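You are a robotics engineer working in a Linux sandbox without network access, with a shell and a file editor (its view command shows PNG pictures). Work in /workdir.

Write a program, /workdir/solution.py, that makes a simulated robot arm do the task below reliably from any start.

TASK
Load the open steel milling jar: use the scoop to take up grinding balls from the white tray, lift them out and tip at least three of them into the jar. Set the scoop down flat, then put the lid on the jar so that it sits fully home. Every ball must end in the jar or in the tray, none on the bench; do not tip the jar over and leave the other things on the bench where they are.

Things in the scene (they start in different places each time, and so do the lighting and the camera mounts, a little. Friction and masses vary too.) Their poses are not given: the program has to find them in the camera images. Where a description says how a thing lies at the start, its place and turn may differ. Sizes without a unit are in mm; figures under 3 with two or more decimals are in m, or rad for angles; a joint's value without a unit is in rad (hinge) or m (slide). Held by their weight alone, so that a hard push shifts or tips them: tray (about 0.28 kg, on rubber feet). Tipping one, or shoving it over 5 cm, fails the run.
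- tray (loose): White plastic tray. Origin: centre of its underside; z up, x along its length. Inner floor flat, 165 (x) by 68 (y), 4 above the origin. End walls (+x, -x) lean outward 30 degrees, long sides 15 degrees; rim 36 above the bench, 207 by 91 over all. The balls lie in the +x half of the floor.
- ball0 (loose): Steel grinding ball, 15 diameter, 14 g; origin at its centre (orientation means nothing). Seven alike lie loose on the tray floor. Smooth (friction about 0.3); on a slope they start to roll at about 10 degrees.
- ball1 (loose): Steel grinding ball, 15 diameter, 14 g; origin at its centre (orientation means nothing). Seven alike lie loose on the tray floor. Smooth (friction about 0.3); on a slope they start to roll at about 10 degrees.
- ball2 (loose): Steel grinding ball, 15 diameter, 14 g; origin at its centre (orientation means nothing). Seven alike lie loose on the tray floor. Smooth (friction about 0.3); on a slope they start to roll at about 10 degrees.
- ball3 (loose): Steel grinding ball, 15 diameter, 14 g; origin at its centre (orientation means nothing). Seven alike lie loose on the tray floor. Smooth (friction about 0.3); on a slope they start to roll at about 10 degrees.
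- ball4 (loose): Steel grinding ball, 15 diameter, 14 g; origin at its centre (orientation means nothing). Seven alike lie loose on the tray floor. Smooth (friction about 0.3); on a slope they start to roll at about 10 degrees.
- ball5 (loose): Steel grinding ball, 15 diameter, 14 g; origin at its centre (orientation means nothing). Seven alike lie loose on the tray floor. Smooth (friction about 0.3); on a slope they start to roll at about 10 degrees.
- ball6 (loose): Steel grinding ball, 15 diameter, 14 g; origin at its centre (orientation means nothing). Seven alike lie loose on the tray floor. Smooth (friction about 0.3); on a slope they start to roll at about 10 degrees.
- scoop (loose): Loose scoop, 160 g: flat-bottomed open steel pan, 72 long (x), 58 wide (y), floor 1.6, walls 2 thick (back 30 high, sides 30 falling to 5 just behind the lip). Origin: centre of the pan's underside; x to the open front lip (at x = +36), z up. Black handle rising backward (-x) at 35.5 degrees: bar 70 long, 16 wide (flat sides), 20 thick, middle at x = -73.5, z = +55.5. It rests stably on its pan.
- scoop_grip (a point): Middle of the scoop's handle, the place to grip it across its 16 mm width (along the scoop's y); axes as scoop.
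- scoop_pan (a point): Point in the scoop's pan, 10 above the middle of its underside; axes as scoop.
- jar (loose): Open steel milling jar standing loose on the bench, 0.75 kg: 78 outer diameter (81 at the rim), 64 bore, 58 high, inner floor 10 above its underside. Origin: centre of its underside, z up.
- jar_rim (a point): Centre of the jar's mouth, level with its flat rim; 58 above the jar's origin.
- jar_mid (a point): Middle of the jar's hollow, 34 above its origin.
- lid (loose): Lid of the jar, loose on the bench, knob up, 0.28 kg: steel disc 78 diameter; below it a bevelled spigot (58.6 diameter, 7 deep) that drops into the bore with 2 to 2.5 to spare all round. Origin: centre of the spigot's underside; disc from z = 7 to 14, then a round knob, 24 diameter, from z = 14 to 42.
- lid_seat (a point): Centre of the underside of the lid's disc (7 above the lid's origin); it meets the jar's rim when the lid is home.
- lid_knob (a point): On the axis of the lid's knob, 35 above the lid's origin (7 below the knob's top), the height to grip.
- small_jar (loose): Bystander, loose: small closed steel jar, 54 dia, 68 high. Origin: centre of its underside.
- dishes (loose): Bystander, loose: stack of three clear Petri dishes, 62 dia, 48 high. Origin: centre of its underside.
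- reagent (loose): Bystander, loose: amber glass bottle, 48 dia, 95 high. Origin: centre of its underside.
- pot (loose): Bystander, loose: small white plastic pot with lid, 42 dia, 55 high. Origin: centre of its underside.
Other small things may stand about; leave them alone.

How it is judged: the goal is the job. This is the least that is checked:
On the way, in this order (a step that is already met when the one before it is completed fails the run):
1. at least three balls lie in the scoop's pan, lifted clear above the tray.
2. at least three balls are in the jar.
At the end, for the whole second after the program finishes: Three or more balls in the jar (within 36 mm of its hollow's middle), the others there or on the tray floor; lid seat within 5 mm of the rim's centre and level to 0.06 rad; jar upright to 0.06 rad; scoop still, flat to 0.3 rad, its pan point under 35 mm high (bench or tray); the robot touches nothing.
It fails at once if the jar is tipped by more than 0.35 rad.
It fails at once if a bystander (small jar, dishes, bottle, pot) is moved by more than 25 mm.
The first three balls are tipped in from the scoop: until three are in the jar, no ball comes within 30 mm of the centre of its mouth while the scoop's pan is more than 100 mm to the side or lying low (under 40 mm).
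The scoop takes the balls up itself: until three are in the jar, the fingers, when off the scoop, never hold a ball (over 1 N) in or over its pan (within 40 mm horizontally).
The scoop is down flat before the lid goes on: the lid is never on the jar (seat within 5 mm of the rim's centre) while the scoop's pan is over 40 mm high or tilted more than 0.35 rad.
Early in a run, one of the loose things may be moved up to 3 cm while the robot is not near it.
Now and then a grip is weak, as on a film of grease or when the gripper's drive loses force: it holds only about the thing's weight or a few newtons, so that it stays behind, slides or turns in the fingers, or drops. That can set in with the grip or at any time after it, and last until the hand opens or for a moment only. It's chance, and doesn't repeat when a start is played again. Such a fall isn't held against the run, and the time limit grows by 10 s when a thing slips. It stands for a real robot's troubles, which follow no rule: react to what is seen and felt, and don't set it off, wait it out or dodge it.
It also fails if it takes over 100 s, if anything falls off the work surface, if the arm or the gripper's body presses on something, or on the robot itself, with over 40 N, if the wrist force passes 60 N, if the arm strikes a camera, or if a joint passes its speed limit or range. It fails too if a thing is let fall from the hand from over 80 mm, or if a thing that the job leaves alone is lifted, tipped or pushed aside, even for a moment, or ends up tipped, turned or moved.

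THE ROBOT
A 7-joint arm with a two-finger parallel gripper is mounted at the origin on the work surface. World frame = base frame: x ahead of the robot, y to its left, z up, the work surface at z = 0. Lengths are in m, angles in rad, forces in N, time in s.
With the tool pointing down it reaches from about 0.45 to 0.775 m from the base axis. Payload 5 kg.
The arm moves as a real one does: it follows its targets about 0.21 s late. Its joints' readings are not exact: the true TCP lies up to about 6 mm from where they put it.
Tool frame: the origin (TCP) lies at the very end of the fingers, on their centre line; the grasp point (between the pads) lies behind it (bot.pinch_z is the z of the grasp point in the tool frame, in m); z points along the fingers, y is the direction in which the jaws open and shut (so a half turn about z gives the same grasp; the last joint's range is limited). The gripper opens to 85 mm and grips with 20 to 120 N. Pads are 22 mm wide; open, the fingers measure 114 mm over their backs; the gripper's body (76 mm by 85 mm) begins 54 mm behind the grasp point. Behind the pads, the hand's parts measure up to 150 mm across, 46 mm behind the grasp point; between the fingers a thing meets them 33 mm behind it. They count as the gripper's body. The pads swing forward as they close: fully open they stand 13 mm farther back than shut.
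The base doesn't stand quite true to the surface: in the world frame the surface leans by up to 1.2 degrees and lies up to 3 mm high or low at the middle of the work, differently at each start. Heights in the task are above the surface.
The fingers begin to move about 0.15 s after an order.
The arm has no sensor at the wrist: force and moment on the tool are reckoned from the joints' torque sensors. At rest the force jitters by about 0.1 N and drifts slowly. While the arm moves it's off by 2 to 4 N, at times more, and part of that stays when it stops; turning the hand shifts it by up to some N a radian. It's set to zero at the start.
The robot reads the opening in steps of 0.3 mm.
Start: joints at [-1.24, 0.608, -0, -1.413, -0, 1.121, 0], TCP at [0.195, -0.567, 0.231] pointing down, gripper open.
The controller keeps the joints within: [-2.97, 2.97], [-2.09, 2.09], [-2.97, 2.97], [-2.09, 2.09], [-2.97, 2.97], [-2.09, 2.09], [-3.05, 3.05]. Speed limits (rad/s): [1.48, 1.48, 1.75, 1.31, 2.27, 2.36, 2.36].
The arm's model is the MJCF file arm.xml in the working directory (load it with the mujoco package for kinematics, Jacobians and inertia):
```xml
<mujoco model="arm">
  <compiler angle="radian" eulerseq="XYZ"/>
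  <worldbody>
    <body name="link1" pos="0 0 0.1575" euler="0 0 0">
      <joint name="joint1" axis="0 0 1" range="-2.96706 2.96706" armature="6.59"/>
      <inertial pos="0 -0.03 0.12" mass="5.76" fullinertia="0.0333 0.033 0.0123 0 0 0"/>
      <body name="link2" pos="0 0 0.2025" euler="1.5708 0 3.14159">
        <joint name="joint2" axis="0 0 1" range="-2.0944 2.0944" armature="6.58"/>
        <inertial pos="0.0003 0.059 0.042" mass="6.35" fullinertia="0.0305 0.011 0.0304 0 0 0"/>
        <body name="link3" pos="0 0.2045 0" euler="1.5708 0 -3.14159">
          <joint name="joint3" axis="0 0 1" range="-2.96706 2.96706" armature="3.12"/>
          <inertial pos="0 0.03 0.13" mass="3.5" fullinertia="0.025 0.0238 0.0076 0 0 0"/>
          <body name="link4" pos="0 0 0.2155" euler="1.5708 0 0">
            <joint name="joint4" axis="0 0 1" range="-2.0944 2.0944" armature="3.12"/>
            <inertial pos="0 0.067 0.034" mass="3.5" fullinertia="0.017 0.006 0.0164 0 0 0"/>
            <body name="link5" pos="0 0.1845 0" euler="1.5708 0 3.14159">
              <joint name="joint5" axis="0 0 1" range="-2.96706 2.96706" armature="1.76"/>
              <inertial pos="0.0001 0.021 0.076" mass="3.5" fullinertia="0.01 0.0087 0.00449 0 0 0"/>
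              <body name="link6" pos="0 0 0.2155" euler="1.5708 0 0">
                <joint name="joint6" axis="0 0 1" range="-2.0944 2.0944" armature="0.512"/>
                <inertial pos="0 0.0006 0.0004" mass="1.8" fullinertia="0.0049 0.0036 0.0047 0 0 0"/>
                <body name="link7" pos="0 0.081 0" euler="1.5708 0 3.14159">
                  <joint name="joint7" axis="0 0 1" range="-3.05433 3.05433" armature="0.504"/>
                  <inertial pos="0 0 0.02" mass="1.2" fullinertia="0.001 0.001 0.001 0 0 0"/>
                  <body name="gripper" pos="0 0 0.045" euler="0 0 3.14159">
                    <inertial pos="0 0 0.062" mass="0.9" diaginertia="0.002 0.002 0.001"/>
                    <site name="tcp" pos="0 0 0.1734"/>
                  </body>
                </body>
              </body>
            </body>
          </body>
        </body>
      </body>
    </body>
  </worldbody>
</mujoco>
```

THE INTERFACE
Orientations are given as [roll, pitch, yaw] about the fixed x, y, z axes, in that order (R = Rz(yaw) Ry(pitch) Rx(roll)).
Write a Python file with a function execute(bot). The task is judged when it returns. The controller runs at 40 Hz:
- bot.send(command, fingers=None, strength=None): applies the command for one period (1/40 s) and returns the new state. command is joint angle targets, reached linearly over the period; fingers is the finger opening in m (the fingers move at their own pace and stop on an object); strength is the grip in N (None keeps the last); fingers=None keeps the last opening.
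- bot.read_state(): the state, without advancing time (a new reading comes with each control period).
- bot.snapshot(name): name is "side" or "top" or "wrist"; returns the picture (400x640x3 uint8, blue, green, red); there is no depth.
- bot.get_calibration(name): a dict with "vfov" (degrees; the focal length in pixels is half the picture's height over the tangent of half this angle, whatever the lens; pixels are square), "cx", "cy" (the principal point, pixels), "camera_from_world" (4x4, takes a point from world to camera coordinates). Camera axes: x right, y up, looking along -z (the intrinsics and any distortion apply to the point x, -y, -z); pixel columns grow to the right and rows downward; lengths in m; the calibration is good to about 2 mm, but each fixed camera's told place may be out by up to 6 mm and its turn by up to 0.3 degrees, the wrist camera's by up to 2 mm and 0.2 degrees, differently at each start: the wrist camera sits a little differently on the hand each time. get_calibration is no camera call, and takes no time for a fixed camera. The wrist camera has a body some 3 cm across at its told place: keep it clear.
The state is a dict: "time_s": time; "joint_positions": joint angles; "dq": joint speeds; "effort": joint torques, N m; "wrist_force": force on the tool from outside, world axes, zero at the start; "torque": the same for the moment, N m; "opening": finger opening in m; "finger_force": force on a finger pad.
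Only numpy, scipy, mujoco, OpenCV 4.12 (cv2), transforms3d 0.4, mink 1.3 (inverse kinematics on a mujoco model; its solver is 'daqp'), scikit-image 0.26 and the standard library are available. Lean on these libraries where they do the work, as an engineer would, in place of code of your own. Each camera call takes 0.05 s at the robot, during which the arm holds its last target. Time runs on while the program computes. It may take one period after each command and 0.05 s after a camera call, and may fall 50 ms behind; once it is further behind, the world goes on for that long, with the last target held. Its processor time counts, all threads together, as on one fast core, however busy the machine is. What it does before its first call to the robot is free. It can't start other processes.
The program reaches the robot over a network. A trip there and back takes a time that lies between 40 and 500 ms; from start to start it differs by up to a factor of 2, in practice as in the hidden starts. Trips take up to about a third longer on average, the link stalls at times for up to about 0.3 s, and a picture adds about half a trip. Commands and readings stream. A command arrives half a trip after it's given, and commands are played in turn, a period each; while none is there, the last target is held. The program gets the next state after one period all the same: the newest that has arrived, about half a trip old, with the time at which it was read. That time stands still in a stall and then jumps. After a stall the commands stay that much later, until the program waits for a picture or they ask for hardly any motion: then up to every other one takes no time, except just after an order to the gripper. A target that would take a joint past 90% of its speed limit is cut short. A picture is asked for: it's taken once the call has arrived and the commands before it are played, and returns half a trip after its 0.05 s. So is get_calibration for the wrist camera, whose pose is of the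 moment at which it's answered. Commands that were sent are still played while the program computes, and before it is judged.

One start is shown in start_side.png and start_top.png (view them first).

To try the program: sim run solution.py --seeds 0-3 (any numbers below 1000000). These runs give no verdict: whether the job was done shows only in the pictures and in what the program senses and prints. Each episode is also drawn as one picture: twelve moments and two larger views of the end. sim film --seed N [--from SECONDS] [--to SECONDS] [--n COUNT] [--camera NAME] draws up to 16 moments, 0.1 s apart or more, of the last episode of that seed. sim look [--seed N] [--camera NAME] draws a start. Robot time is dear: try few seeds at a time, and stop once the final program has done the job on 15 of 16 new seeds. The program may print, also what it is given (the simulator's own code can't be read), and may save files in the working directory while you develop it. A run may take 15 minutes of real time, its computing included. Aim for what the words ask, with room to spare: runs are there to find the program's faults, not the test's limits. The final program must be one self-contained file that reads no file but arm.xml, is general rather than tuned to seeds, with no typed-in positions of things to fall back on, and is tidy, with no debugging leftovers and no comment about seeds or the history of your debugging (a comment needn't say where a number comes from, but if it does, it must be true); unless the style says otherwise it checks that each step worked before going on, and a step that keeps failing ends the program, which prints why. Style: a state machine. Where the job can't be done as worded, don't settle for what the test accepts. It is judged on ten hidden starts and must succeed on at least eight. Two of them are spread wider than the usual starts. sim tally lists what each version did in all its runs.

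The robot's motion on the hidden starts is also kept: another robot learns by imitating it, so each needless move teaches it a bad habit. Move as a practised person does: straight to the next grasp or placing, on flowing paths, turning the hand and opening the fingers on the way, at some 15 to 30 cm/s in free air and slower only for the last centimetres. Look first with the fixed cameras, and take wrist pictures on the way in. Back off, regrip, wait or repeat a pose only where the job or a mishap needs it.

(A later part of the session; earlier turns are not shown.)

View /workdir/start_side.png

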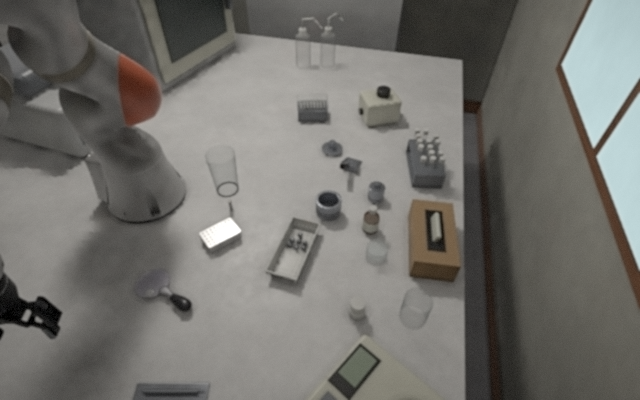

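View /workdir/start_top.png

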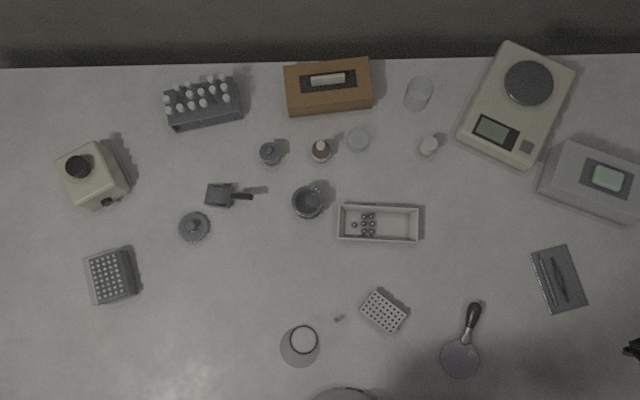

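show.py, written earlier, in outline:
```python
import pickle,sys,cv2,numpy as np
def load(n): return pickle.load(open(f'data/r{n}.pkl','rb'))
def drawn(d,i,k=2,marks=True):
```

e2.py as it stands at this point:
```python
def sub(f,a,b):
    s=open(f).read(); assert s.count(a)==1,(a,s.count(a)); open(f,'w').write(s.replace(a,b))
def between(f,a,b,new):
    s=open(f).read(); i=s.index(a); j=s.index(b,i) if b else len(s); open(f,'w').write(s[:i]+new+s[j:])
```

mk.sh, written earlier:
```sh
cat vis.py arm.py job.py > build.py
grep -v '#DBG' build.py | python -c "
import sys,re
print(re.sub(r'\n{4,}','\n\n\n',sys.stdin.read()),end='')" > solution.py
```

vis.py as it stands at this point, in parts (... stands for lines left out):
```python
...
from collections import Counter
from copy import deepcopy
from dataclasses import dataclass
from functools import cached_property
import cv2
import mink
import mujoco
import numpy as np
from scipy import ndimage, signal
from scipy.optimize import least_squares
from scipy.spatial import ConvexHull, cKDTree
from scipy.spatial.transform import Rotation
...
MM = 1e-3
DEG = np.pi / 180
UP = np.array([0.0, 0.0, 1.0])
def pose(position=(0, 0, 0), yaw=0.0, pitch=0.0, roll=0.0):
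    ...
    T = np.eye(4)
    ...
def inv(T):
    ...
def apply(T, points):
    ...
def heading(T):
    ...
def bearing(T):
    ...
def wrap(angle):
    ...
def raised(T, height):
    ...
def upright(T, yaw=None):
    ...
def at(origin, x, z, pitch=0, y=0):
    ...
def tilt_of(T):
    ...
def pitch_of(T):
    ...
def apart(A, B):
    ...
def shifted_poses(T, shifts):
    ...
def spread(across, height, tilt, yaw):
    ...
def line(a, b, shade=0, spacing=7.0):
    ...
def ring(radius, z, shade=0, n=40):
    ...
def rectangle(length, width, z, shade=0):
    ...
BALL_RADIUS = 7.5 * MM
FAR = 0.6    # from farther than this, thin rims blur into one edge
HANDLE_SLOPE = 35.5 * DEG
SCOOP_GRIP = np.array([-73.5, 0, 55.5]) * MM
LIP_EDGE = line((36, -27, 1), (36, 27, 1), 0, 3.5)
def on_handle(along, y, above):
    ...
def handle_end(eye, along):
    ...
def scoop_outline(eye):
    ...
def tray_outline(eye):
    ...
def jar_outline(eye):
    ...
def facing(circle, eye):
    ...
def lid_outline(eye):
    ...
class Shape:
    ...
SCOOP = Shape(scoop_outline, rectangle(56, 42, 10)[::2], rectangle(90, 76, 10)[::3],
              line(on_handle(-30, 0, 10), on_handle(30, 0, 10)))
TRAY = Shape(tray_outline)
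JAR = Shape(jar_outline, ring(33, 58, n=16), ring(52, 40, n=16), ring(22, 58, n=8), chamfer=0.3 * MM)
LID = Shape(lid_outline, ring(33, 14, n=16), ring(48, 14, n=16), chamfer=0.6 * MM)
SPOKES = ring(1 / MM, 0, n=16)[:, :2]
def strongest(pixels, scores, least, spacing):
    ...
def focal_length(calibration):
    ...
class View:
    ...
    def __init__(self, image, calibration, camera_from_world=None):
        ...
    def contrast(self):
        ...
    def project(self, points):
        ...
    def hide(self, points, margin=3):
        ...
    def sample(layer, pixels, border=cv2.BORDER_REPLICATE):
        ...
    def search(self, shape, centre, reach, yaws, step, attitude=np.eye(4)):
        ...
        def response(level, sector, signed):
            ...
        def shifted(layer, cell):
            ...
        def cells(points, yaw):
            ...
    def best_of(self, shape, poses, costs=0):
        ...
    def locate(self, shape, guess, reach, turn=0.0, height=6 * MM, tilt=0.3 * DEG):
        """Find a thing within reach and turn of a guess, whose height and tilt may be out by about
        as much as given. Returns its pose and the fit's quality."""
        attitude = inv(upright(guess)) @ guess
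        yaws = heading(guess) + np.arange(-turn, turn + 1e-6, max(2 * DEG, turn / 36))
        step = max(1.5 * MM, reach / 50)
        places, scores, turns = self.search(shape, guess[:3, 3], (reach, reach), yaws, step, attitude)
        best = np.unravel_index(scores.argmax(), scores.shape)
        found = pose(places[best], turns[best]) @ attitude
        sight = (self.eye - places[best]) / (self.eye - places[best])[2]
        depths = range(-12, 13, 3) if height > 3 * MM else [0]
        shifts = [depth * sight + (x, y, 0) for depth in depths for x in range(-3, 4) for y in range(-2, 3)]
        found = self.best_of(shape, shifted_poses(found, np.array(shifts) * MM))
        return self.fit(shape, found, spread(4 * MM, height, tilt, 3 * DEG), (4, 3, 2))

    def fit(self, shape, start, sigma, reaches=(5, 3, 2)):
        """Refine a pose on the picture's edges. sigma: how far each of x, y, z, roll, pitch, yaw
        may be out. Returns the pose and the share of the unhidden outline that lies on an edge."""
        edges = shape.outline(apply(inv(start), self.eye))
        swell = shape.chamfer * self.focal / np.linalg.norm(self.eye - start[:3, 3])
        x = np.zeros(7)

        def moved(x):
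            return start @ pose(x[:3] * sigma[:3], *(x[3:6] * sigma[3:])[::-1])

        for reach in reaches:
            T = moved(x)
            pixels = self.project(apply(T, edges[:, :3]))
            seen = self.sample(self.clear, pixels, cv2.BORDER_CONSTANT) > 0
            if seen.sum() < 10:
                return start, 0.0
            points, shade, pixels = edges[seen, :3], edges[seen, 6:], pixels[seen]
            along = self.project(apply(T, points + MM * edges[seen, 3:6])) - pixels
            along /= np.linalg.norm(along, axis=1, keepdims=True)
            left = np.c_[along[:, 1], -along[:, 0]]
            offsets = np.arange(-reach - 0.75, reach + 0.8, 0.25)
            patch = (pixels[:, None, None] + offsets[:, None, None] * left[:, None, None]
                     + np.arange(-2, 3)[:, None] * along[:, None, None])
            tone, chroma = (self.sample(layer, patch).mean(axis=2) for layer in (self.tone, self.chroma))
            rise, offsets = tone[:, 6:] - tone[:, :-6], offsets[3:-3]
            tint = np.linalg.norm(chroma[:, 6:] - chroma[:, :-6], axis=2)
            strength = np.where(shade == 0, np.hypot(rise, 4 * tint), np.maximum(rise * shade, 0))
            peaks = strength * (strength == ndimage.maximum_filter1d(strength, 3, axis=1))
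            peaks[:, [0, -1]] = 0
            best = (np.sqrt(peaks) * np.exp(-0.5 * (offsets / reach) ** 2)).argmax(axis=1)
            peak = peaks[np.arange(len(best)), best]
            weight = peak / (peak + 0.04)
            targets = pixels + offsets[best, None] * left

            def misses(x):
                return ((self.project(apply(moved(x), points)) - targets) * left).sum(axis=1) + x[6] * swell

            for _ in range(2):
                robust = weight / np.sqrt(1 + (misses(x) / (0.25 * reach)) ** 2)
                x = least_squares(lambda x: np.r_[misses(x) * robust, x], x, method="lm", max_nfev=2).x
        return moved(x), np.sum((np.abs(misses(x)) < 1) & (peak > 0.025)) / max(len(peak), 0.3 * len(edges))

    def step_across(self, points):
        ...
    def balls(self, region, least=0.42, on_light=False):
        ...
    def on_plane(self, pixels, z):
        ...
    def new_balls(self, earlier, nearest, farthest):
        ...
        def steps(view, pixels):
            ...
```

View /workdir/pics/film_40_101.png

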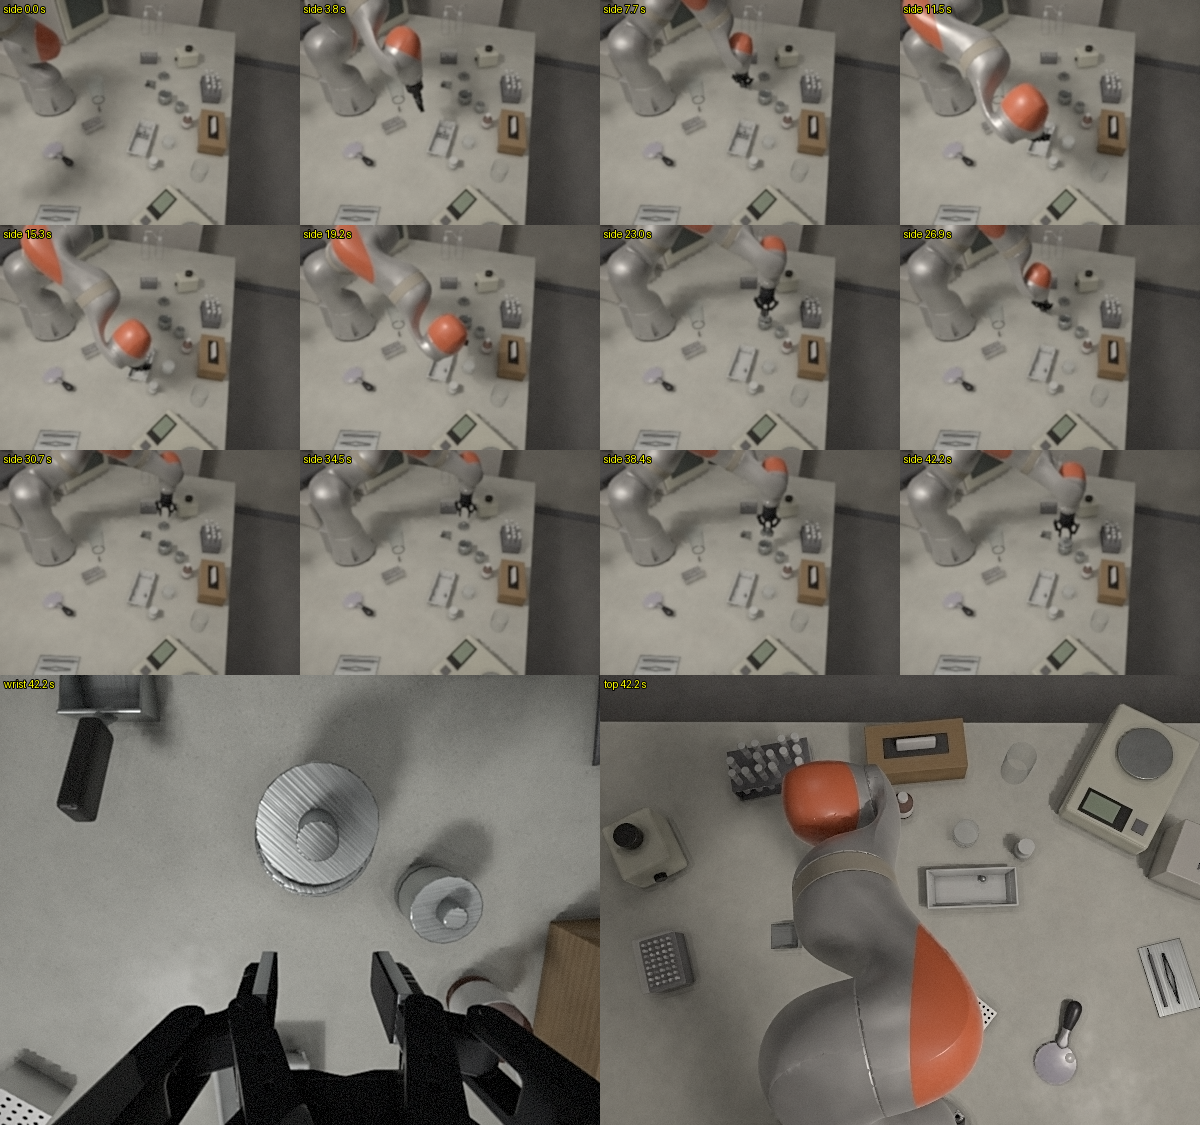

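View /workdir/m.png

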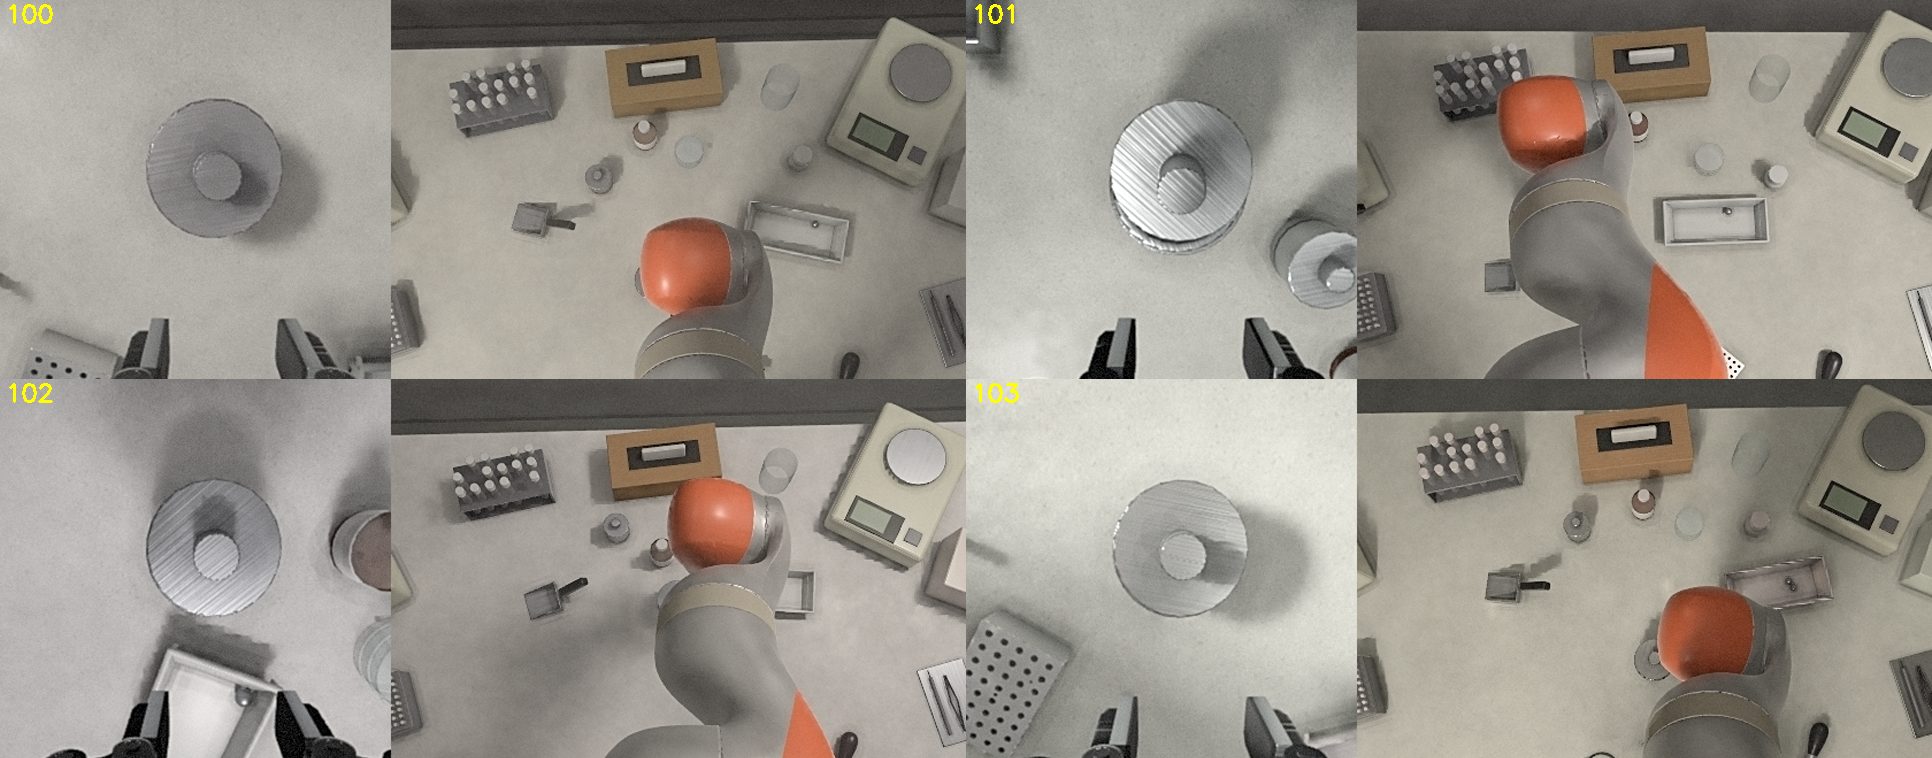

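```bash
cd /workdir && sim run dev.py --seeds 101 | grep -v "^    \["; python - <<'EOF'
from show import *
d=load(31);n=len(d['pics'])
J=sorted({x[0] for x in d['notes'] if x[1]=='JAR' and d['pics'][x[0]][0]=='wrist'});print(J)
ims=[drawn(d,i,3,m)[y:y+600,700:1300] for m in (True,False) for i,y in((J[0],0),(J[-2],400),(J[-1],100))]
cv2.imwrite('m.png',sheet(ims,3))
EOF
```

View /workdir/m.png

```text
seed 101: ran (40.21 s, 1.54 s of it while the program computed)
  peaks (forces smoothed over 0.04 s; joint_speed as a share of its limit): {'wrist_N': 53.37, 'joint_speed': 0.54}
  printed:
      0.1 s  survey
        tray 0.89 [576.1, -111.1, 0.0] [0.0, 0.0, 92.6]
        jar 0.96 [613.1, 200.6, 0.0] [0.0, 0.0, 0.0]
        scoop 0.76 [488.3, 330.2, 0.0] [0.0, 0.0, 91.3]
        lid 0.82 [549.9, 423.1, 0.0] [0.0, 0.0, 0.0]
      0.4 s  pick scoop
        scoop q=0.70 [461.5, 322.6, -14.5] [-0.0, -0.0, 92.4]
      5.4 s  grip scoop
        tray top q=0.86 [576.0, -111.0, -0.1] [0.1, -0.0, 92.6]
      7.4 s  enter tray
        held True slid=True load=0 [36.2, -0.6, -0.0] [0.0, -0.0, 0.2]
        tray q=0.96 [577.8, -105.4, -1.5] [-0.1, 0.0, 93.4]
        touch [-6.0, 0.0, -3.0] [0.0, 5.0, -0.0]
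     14.2 s  scoop balls
        held True slid=True load=6 [35.9, -1.2, 0.0] [-0.0, -0.1, -0.0]
     17.8 s    6 balls in the pan
     17.8 s  pour
        held True slid=True load=6 [35.7, -1.2, -0.0] [0.0, -0.1, -0.1]
        jar q=0.63 [610.7, 215.2, -10.2] [0.1, -0.1, 93.2] [613.1, 200.6, -12.0] [0.0, 0.0, 93.2]
        held True slid=True load=0 [34.4, -1.6, 1.3] [-0.0, -1.1, -0.1]
     23.2 s    6 tipped in, 4 to be seen past the lip
     23.2 s  park scoop
        touch True [-0.0, -0.0, 2.5] [-0.0, 0.0, -0.0]
        candidates 13027
        strays [[0.319, -0.047, 0.008]]
     26.3 s  return ball
        balls []
     29.1 s  pick lid
        lid q=0.89 [547.6, 432.6, -1.8] [-0.2, 0.1, 0.0] [549.9, 423.1, 0.0] [0.0, 0.0, 0.0]
     32.1 s  grip lid
     34.0 s  seat lid
        lid held q=0.64 [-0.2, -0.2, -42.4] [0.0, 0.0, 0.0]
        jar q=0.48 [610.7, 212.4, -11.0] [-0.0, -0.0, 91.8] [610.7, 215.2, -11.0] [0.0, 0.0, 91.8]
        touch [-0.2, -0.2, 65.8] [-0.0, 0.0, -0.0]
     37.5 s  check lid
        lid q=0.58 [1.4, 0.3, 52.4] [-0.8, -0.6, 0.0]
     38.8 s  done: 6 balls in the jar, lid home
    saved 31
seed 101 drawn, picture: /workdir/pics/film_41_101.png
1 run
[5, 10, 11]
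```

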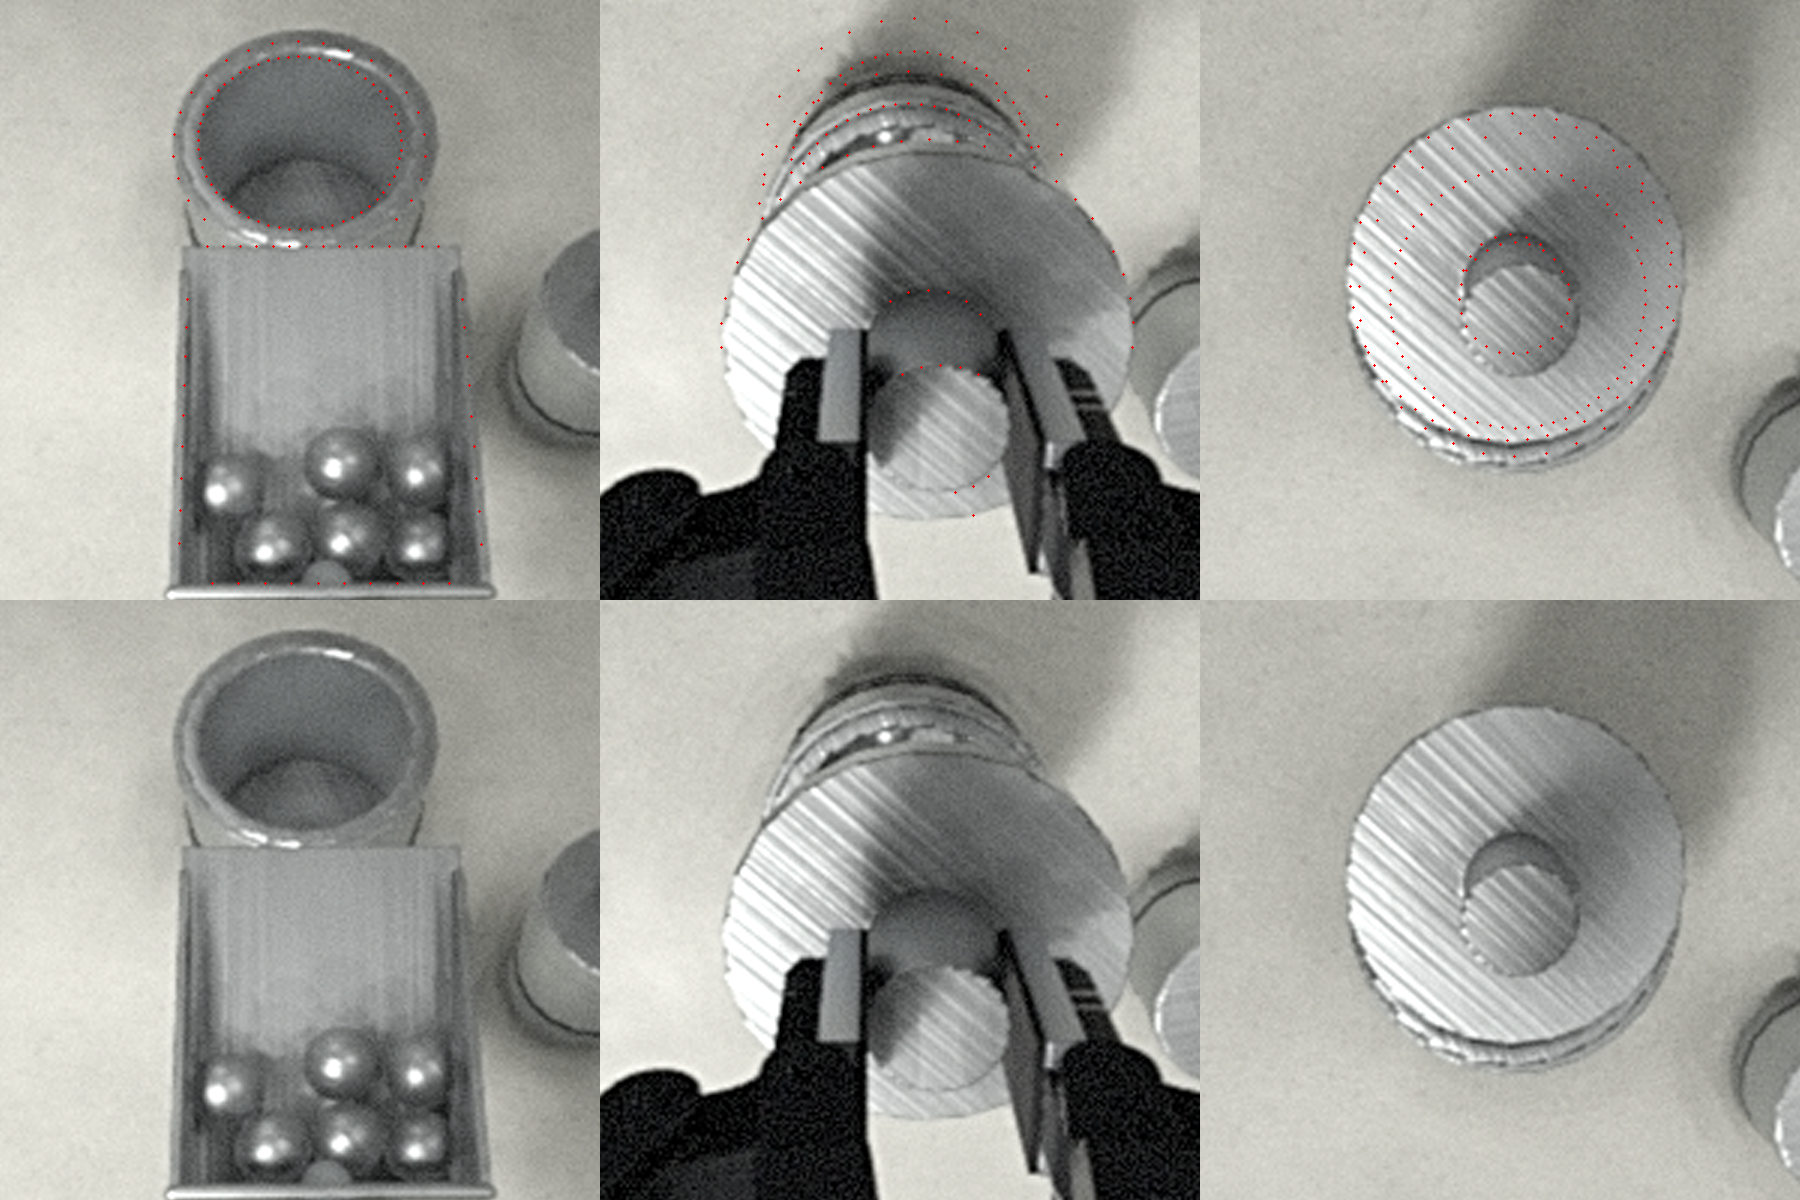

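```bash
cd /workdir && python - <<'EOF'
from show import *
ims=[]
for n,i in((31,1),(21,1),(25,1)):
    d=load(n);x=[x for x in d['notes'] if x[0]==i and x[1]=='SCOOP'][0]
    v=View(d['pics'][i][1],d['cal']['wrist'][0],x[5]);v.clear=np.unpackbits(x[6]).reshape(400,640)
    sight=(v.eye-x[3][:3,3]);sight/=sight[2]
    for z in range(-16,17,4):
        s=pose(sight*(z*MM-x[3][2,3]))@x[3]
        sh=[(a,b,0) for a in range(-3,4) for b in range(-3,4)]
        s=v.best_of(SCOOP,shifted_poses(s,np.array(sh)*MM))
        T,q=v.fit(SCOOP,s,spread(4*MM,6*MM,.3*DEG,3*DEG),(4,3,2));print(f'{z}->{T[2,3]*1e3:.1f} q{q:.2f}',end=' | ')
    print()
    c=v.project(apply(x[3],(-35,0,30))*1e-3*0+apply(x[3],np.array((-.035,0,.03))))
    b=drawn(d,i,4);cx,cy=(c*4).astype(int);ims.append(b[cy-420:cy+480,cx-300:cx+300])
cv2.imwrite('m.png',sheet(ims,3))
EOF
```

View /workdir/m.png

```text
-16->-20.8 q0.79 | -12->-9.9 q0.78 | -8->-6.8 q0.88 | -4->-6.5 q0.93 | 0->-5.7 q0.89 | 4->-5.1 q0.92 | 8->6.1 q0.56 | 12->11.2 q0.74 | 16->19.7 q0.54 | 
-16->-10.7 q0.82 | -12->-8.0 q0.81 | -8->-6.7 q0.73 | -4->-6.5 q0.71 | 0->4.8 q0.80 | 4->7.5 q0.84 | 8->7.6 q0.87 | 12->7.6 q0.86 | 16->7.9 q0.88 | 
-16->-13.7 q0.83 | -12->-13.3 q0.82 | -8->-1.2 q0.90 | -4->0.7 q0.94 | 0->4.9 q0.91 | 4->1.0 q0.86 | 8->5.5 q0.88 | 12->6.2 q0.90 | 16->6.4 q0.90 |
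```

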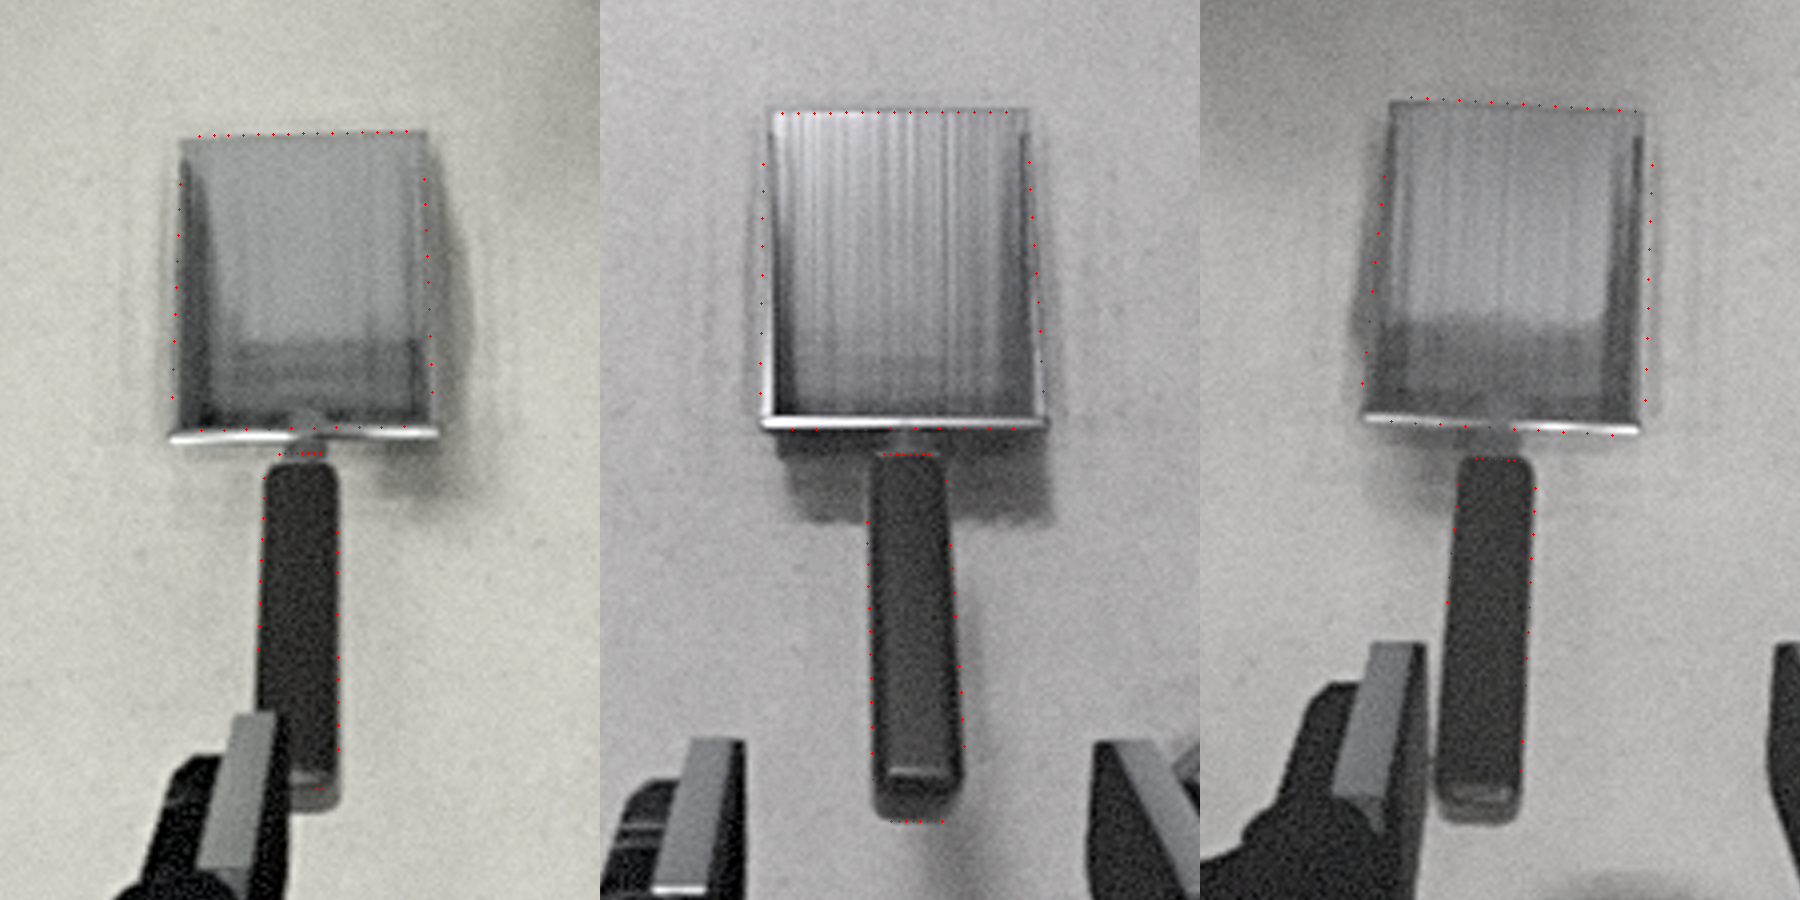

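```bash
cd /workdir && python - <<'EOF'
from e2 import *
between('vis.py','''        depths = range(-12, 13, 3) if height''','    def fit(self','''        nudges = np.array([(x, y, 0) for x in range(-3, 4) for y in range(-3, 4)]) * MM
        fits = []
        # Rims and shadows make false fits at other distances, so start from several.
        for depth in np.arange(-2, 3) * 5 * MM if height > 3 * MM else [0]:
            start = self.best_of(shape, shifted_poses(found, nudges + depth * sight))
            fits.append(self.fit(shape, start, spread(4 * MM, height, tilt, 3 * DEG), (4, 3, 2)))
        return max(fits, key=lambda fit: fit[1] - 0.015 * ((fit[0][2, 3] - guess[2, 3]) / height) ** 2)

''')
EOF
bash mk.sh; cat > t_home.py <<'EOF'
from show import *
import time
def check(view,home):
    lid,_=view.locate(LID,home,35*MM,height=2*MM)
    disc=pose((0,0,14*MM));nudges=np.array([(x,y,z) for x in range(-4,5) for y in range(-4,5) for z in(-4,0,4)])*MM
    out=[]
    for tilts in ([np.eye(4)],[pose(yaw=a)@pose(pitch=6*DEG)@pose(yaw=-a) for a in np.arange(8)*np.pi/4]):
        P=np.vstack([shifted_poses(lid@disc@t@inv(disc),nudges) for t in tilts])
        out.append(view.fit(LID,view.best_of(LID,P),spread(2*MM,3*MM,2*DEG,0),(3,2)))
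    return out
for n in range(3,32):
    d=load(n);last=len(d['pics'])-1
    for i in ([last]+([last-3,last-2] if n==28 else [])):
        X=[x for x in d['notes'] if x[0]==i and x[1]=='LID']
        if not X: continue
        x=X[0];v=View(d['pics'][i][1],d['cal']['wrist'][0],x[5]);v.clear=np.unpackbits(x[6]).reshape(400,640)
        for dz in ((0,9) if n==31 else (0,)):
            t=time.process_time();o=check(v,raised(upright(x[2]),dz*MM))
            print(n,i,*[f'q{q:.2f} tilt{tilt_of(T)/DEG:.1f} dz{(T[2,3]-x[2][2,3])*1e3:.1f}' for T,q in o],round(time.process_time()-t,2),sep=' | ')
EOF
python t_home.py; cat > t_z3.py <<'EOF'
from show import *
for n in range(3,32):
    d=load(n);out=[]
    for name,S,turn in(('SCOOP',SCOOP,20),('TRAY',TRAY,8)):
        x=[x for x in d['notes'] if x[1]==name and d['pics'][x[0]][0]=='wrist']
        if not x: continue
        x=x[0];v=View(d['pics'][x[0]][1],d['cal']['wrist'][0],x[5]);v.clear=np.unpackbits(x[6]).reshape(400,640)
        T,q=v.locate(S,pose((*x[3][:2,3]+.005,0),heading(x[3])+.03),.045,turn*DEG);out.append(f"{name} was {x[3][2,3]*1e3:5.1f} q{x[4]:.2f} now {T[2,3]*1e3:5.1f} q{q:.2f}")
    print(n,*out,sep=' | ')
EOF
python t_z3.py
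```

```text
3 | 12 | q0.78 tilt0.7 dz0.5 | q0.71 tilt6.3 dz0.4 | 0.36
4 | 12 | q0.72 tilt1.8 dz0.7 | q0.74 tilt5.2 dz-2.9 | 0.35
5 | 14 | q0.79 tilt1.0 dz1.8 | q0.69 tilt5.8 dz-2.1 | 0.26
6 | 15 | q0.80 tilt1.1 dz1.8 | q0.71 tilt5.3 dz0.6 | 0.32
7 | 21 | q0.94 tilt0.3 dz2.3 | q0.72 tilt6.4 dz5.2 | 0.3
8 | 12 | q0.87 tilt0.6 dz2.2 | q0.73 tilt5.2 dz1.4 | 0.34
9 | 12 | q0.82 tilt0.7 dz-2.8 | q0.80 tilt4.6 dz0.8 | 0.28
10 | 12 | q0.92 tilt0.8 dz6.0 | q0.78 tilt4.9 dz5.0 | 0.25
11 | 12 | q0.90 tilt0.6 dz0.2 | q0.68 tilt5.5 dz-0.3 | 0.28
12 | 22 | q0.82 tilt0.6 dz-0.5 | q0.71 tilt4.8 dz3.6 | 0.3
13 | 14 | q0.88 tilt0.5 dz0.7 | q0.80 tilt5.0 dz3.8 | 0.27
14 | 26 | q0.87 tilt1.0 dz0.3 | q0.78 tilt5.8 dz3.7 | 0.31
15 | 18 | q0.90 tilt0.2 dz2.6 | q0.76 tilt5.2 dz4.2 | 0.28
16 | 11 | q0.86 tilt1.1 dz5.3 | q0.79 tilt5.0 dz4.1 | 0.24
17 | 16 | q0.82 tilt0.3 dz6.8 | q0.86 tilt4.1 dz6.5 | 0.28
18 | 23 | q0.91 tilt0.9 dz1.0 | q0.81 tilt4.8 dz4.6 | 0.31
19 | 11 | q0.87 tilt0.7 dz0.6 | q0.81 tilt6.0 dz-0.1 | 0.26
20 | 10 | q0.92 tilt0.2 dz2.6 | q0.79 tilt4.4 dz4.2 | 0.32
21 | 12 | q0.88 tilt0.9 dz3.7 | q0.89 tilt4.2 dz4.2 | 0.29
23 | 10 | q0.82 tilt0.5 dz1.4 | q0.90 tilt3.9 dz1.3 | 0.27
24 | 10 | q0.87 tilt0.8 dz4.2 | q0.92 tilt3.9 dz0.1 | 0.31
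25 | 11 | q0.88 tilt1.5 dz-5.5 | q0.81 tilt3.9 dz-3.7 | 0.32
26 | 13 | q0.92 tilt0.2 dz1.3 | q0.78 tilt5.9 dz4.3 | 0.31
27 | 10 | q0.91 tilt0.8 dz1.3 | q0.86 tilt5.6 dz0.5 | 0.32
28 | 13 | q0.91 tilt0.9 dz-0.7 | q0.78 tilt5.0 dz-0.6 | 0.31
28 | 10 | q0.76 tilt1.7 dz0.9 | q0.69 tilt6.2 dz3.5 | 0.36
28 | 11 | q0.77 tilt0.8 dz-4.3 | q0.82 tilt7.7 dz-0.3 | 0.42
29 | 19 | q0.83 tilt0.3 dz0.2 | q0.78 tilt5.3 dz3.6 | 0.32
30 | 14 | q0.92 tilt2.0 dz-3.1 | q0.89 tilt3.2 dz0.6 | 0.28
31 | 11 | q0.84 tilt0.9 dz6.7 | q0.78 tilt5.6 dz6.3 | 0.29
31 | 11 | q0.88 tilt0.5 dz8.0 | q0.90 tilt8.5 dz9.7 | 0.41
3 | SCOOP was   3.3 q0.93 now   3.3 q0.84 | TRAY was  -1.7 q0.89 now  -3.7 q0.85
4 | SCOOP was  -2.4 q0.84 now -10.1 q0.85 | TRAY was  -2.5 q0.84 now  -2.2 q0.86
5 | SCOOP was   2.9 q0.73 now   1.4 q0.88 | TRAY was  -3.7 q0.87 now  -4.0 q0.89
6 | SCOOP was   1.3 q0.81 now   1.2 q0.99 | TRAY was   0.3 q0.90 now   0.7 q0.91
7 | SCOOP was   4.4 q0.80 now   4.5 q0.94 | TRAY was   3.2 q0.83 now   4.2 q0.84
8 | SCOOP was   5.7 q0.72 now   6.1 q0.92 | TRAY was  -3.1 q0.83 now  -2.7 q0.82
9 | SCOOP was  -3.1 q0.89 now  -3.3 q0.92 | TRAY was   2.4 q0.87 now   2.0 q0.87
10 | SCOOP was   1.7 q0.81 now   1.4 q0.92 | TRAY was  -4.4 q0.92 now  -4.2 q0.93
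11 | SCOOP was  -1.0 q0.75 now  -0.8 q0.87 | TRAY was  -0.5 q0.95 now  -0.3 q0.93
12 | SCOOP was  -3.1 q0.88 now  -4.1 q0.93 | TRAY was   2.4 q0.90 now   2.1 q0.90
13 | SCOOP was  -1.1 q0.70 now  -0.1 q0.90 | TRAY was  -0.5 q0.92 now  -0.5 q0.95
14 | SCOOP was  -3.2 q0.86 now  -3.8 q0.94 | TRAY was   2.3 q0.90 now   2.1 q0.87
15 | SCOOP was   5.6 q0.75 now   6.4 q0.89 | TRAY was  -3.9 q0.83 now  -5.7 q0.85
16 | SCOOP was  -3.0 q0.78 now  -2.7 q0.96 | TRAY was   0.9 q0.87 now   0.8 q0.88
17 | SCOOP was  -1.6 q0.75 now  -1.3 q0.90 | TRAY was  -3.1 q0.82 now   2.2 q0.89
18 | SCOOP was   2.9 q0.89 now   2.7 q0.93 | TRAY was  -6.1 q0.80 now  -0.8 q0.89
19 | SCOOP was   0.0 q0.68 now   0.1 q0.93 | TRAY was   4.3 q0.95 now   4.2 q0.93
20 | SCOOP was   5.4 q0.84 now   4.9 q0.95 | TRAY was  -0.5 q0.85 now  -0.8 q0.85
21 | SCOOP was   7.7 q0.78 now   7.5 q0.87 | TRAY was  -4.5 q0.89 now  -4.4 q0.91
22 | SCOOP was   1.4 q0.74 now   5.1 q0.90 | TRAY was  -6.5 q0.92 now  -6.3 q0.92
23 | SCOOP was   3.9 q0.66 now   4.4 q0.87 | TRAY was  -3.5 q0.88 now  -3.2 q0.90
24 | SCOOP was  -2.0 q0.77 now  -1.7 q0.98 | TRAY was   0.7 q0.96 now   0.8 q0.96
25 | SCOOP was   8.3 q0.80 now   5.5 q0.88 | TRAY was  -6.5 q0.87 now  -6.5 q0.90
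26 | SCOOP was   0.2 q0.66 now   0.0 q0.94 | TRAY was   4.3 q0.96 now   4.2 q0.95
27 | SCOOP was  -1.4 q0.81 now  -1.3 q0.92 | TRAY was   2.7 q0.83 now   2.8 q0.84
28 | SCOOP was  -4.5 q0.92 now  -4.7 q0.93 | TRAY was   0.0 q0.83 now  -0.3 q0.85
29 | SCOOP was   1.0 q0.95 now   1.0 q0.94 | TRAY was   6.2 q0.91 now   6.2 q0.91
30 | SCOOP was   7.3 q0.77 now  -9.1 q0.76 | TRAY was  -5.4 q0.93 now  -4.4 q0.95
31 | SCOOP was -14.5 q0.70 now  -6.1 q0.86 | TRAY was  -1.5 q0.96 now  -1.4 q0.97
```

```bash
cd /workdir && cat > t_home2.py <<'EOF'
from show import *
def oval(view,lid):
    radii=np.arange(33,50,.35)
    pts=np.stack([ring(r,10,n=48)[:,:3] for r in radii],1)
    tone=view.sample(view.tone,view.project(apply(lid,pts)))
    rise=np.abs(tone[:,4:]-tone[:,:-4])
    out=[]
    for th in (.07,.1):
        outer=radii[2:-2][::-1][(rise[:,::-1]>th).argmax(1)]
        outer=np.where((rise>th).any(1),outer,40)
        outer=ndimage.median_filter(outer,7,mode='wrap');w=outer[:24]+outer[24:]
        out.append(np.ptp(w))
    return out
for n in range(3,32):
    d=load(n);last=len(d['pics'])-1
    for i in ([last]+([last-3,last-2] if n==28 else [])):
        X=[x for x in d['notes'] if x[0]==i and x[1]=='LID']
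        if not X: continue
        x=X[0];v=View(d['pics'][i][1],d['cal']['wrist'][0],x[5])
        print(n,i,np.round(oval(v,upright(x[3])),1),end='; ')
ims=[]
for n in (4,30):
    d=load(n);x=[x for x in d['notes'] if x[0]==1 and x[1]=='SCOOP'][0];v=View(d['pics'][1][1],d['cal']['wrist'][0],x[5]);v.clear=np.unpackbits(x[6]).reshape(400,640)
    T,q=v.locate(SCOOP,pose((*x[3][:2,3]+.005,0),heading(x[3])+.03),.045,20*DEG)
    for P in (x[3],T):
        d['notes']=[(1,'SCOOP',P,P,q,x[5],x[6])];cx,cy=(v.project(apply(P,np.array((-.035,0,.03))))*4).astype(int);ims.append(drawn(d,1,4)[cy-400:cy+460,cx-230:cx+230])
cv2.imwrite('m.png',sheet(ims,4))
EOF
python t_home2.py
```

View /workdir/m.png

```text
3 12 [8.4 8.1]; 4 12 [10.5  7. ]; 5 14 [9.8 6.3]; 6 15 [8.8 8.8]; 7 21 [13.3 10.2]; 8 12 [0.3 0.7]; 9 12 [0.7 1.1]; 10 12 [1.1 0.7]; 11 12 [1.8 1.8]; 12 22 [1.4 1.4]; 13 14 [1.1 1.8]; 14 26 [0.7 1. ]; 15 18 [0.3 0.7]; 16 11 [8.4 8.1]; 17 16 [2.5 3.5]; 18 23 [2.1 2.1]; 19 11 [1.1 1. ]; 20 10 [2.1 1.8]; 21 12 [0.7 0.7]; 23 10 [0.7 1.4]; 24 10 [1.1 1.1]; 25 11 [1.8 1.8]; 26 13 [0.7 0.7]; 27 10 [1.8 3.2]; 28 13 [2.1 2.1]; 28 10 [6.3 6.7]; 28 11 [7.4 7.4]; 29 19 [1.1 1.4]; 30 14 [1.  1.4]; 31 11 [5.3 5.3];
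```

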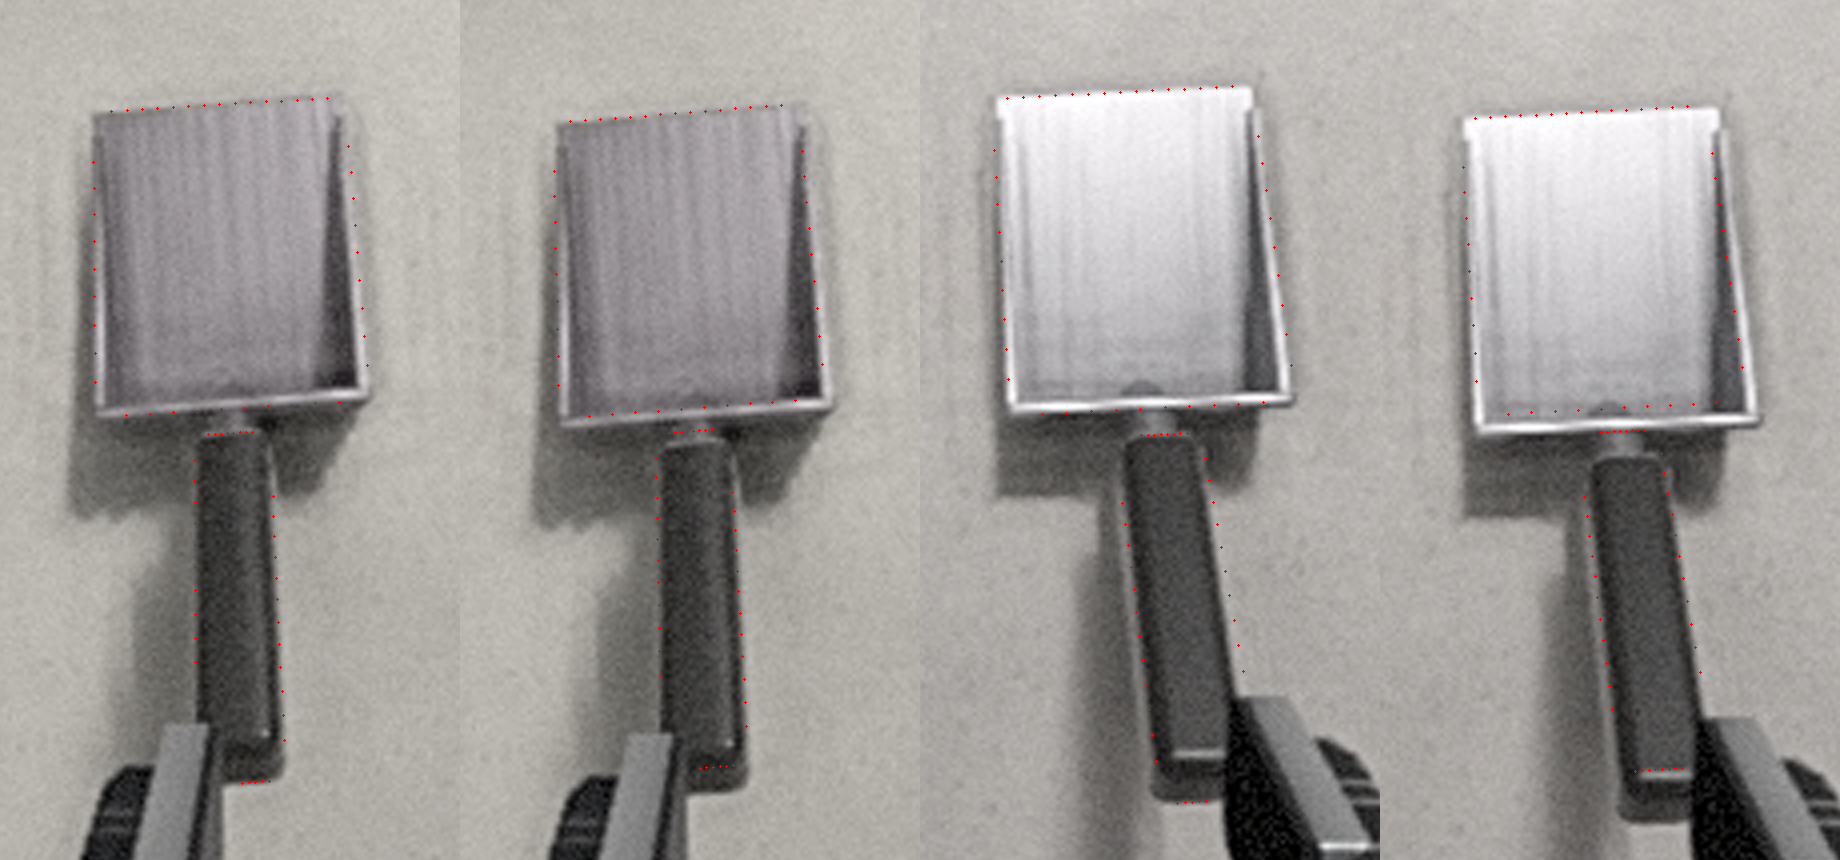

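```bash
cd /workdir && cat > t_z4.py <<'EOF'
from show import *
from multiprocessing import Pool
cv2.setNumThreads(1)
def mk(sides,back,ends):
    def f(eye):
        e=[scoop_outline(eye)]
        if sides: e+=[line((26,26.9,7),(-32,26.9,29),-1,sides),line((-32,-26.9,29),(26,-26.9,7),-1,sides)]
        if back: e+=[line((-33.9,25,30),(-33.9,-25,30),-1,back)]
        e+=[handle_end(eye,-33),handle_end(eye,35)]*ends
        return np.vstack(e)
    return Shape(f,SCOOP.coloured,SCOOP.bare,SCOOP.black)
W=dict(sil=mk(0,0,0),back=mk(0,5,0),both=mk(10,5,0),backE=mk(0,5,1),bothE=mk(10,5,1),silE=mk(0,0,1))
ref={22:3.5,25:3.5,31:-6}
def job(n):
    d=load(n);x=[x for x in d['notes'] if x[0]==1 and x[1]=='SCOOP'][0];v=View(d['pics'][1][1],d['cal']['wrist'][0],x[5]);v.clear=np.unpackbits(x[6]).reshape(400,640)
    r=np.random.default_rng(n);z=ref.get(n,x[3][2,3]*1e3);starts=[pose((*(x[3][:2,3]+r.normal(0,.006,2)),0),heading(x[3])+r.normal(0,.03)) for _ in range(4)]
    return [[(lambda T,q:(T[2,3]*1e3-z,q))(*v.locate(S,s,.045,20*DEG)) for s in starts] for S in W.values()]
if __name__=='__main__':
    R=np.array(Pool(4).map(job,range(3,32)))
    for k,name in enumerate(W):
        e=R[:,k,:,0];print(name,'rms %.1f'%np.sqrt((e**2).mean()),'minq %.2f'%R[:,k,:,1].min(),[(int(i+3),round(float(e[i,j]))) for i,j in np.argwhere(abs(e)>3.5)])
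EOF
OMP_NUM_THREADS=1 python t_z4.py
```

```text
sil rms 1.7 minq 0.76 [(3, -8), (15, -7), (15, -7), (15, -7), (15, -7), (22, -5)]
back rms 1.2 minq 0.77 [(22, -4), (22, -4), (25, -4)]
both rms 1.6 minq 0.75 [(22, 4), (22, -4), (23, -13), (25, 4)]
backE rms 1.2 minq 0.80 [(22, -4), (22, -4), (22, -5), (25, -4), (25, -4), (25, -4)]
bothE rms 1.0 minq 0.77 [(22, 4), (22, 4), (22, 4), (25, 4), (25, -4), (25, -4)]
silE rms 1.0 minq 0.79 [(22, -5), (25, -4), (25, -4)]
```

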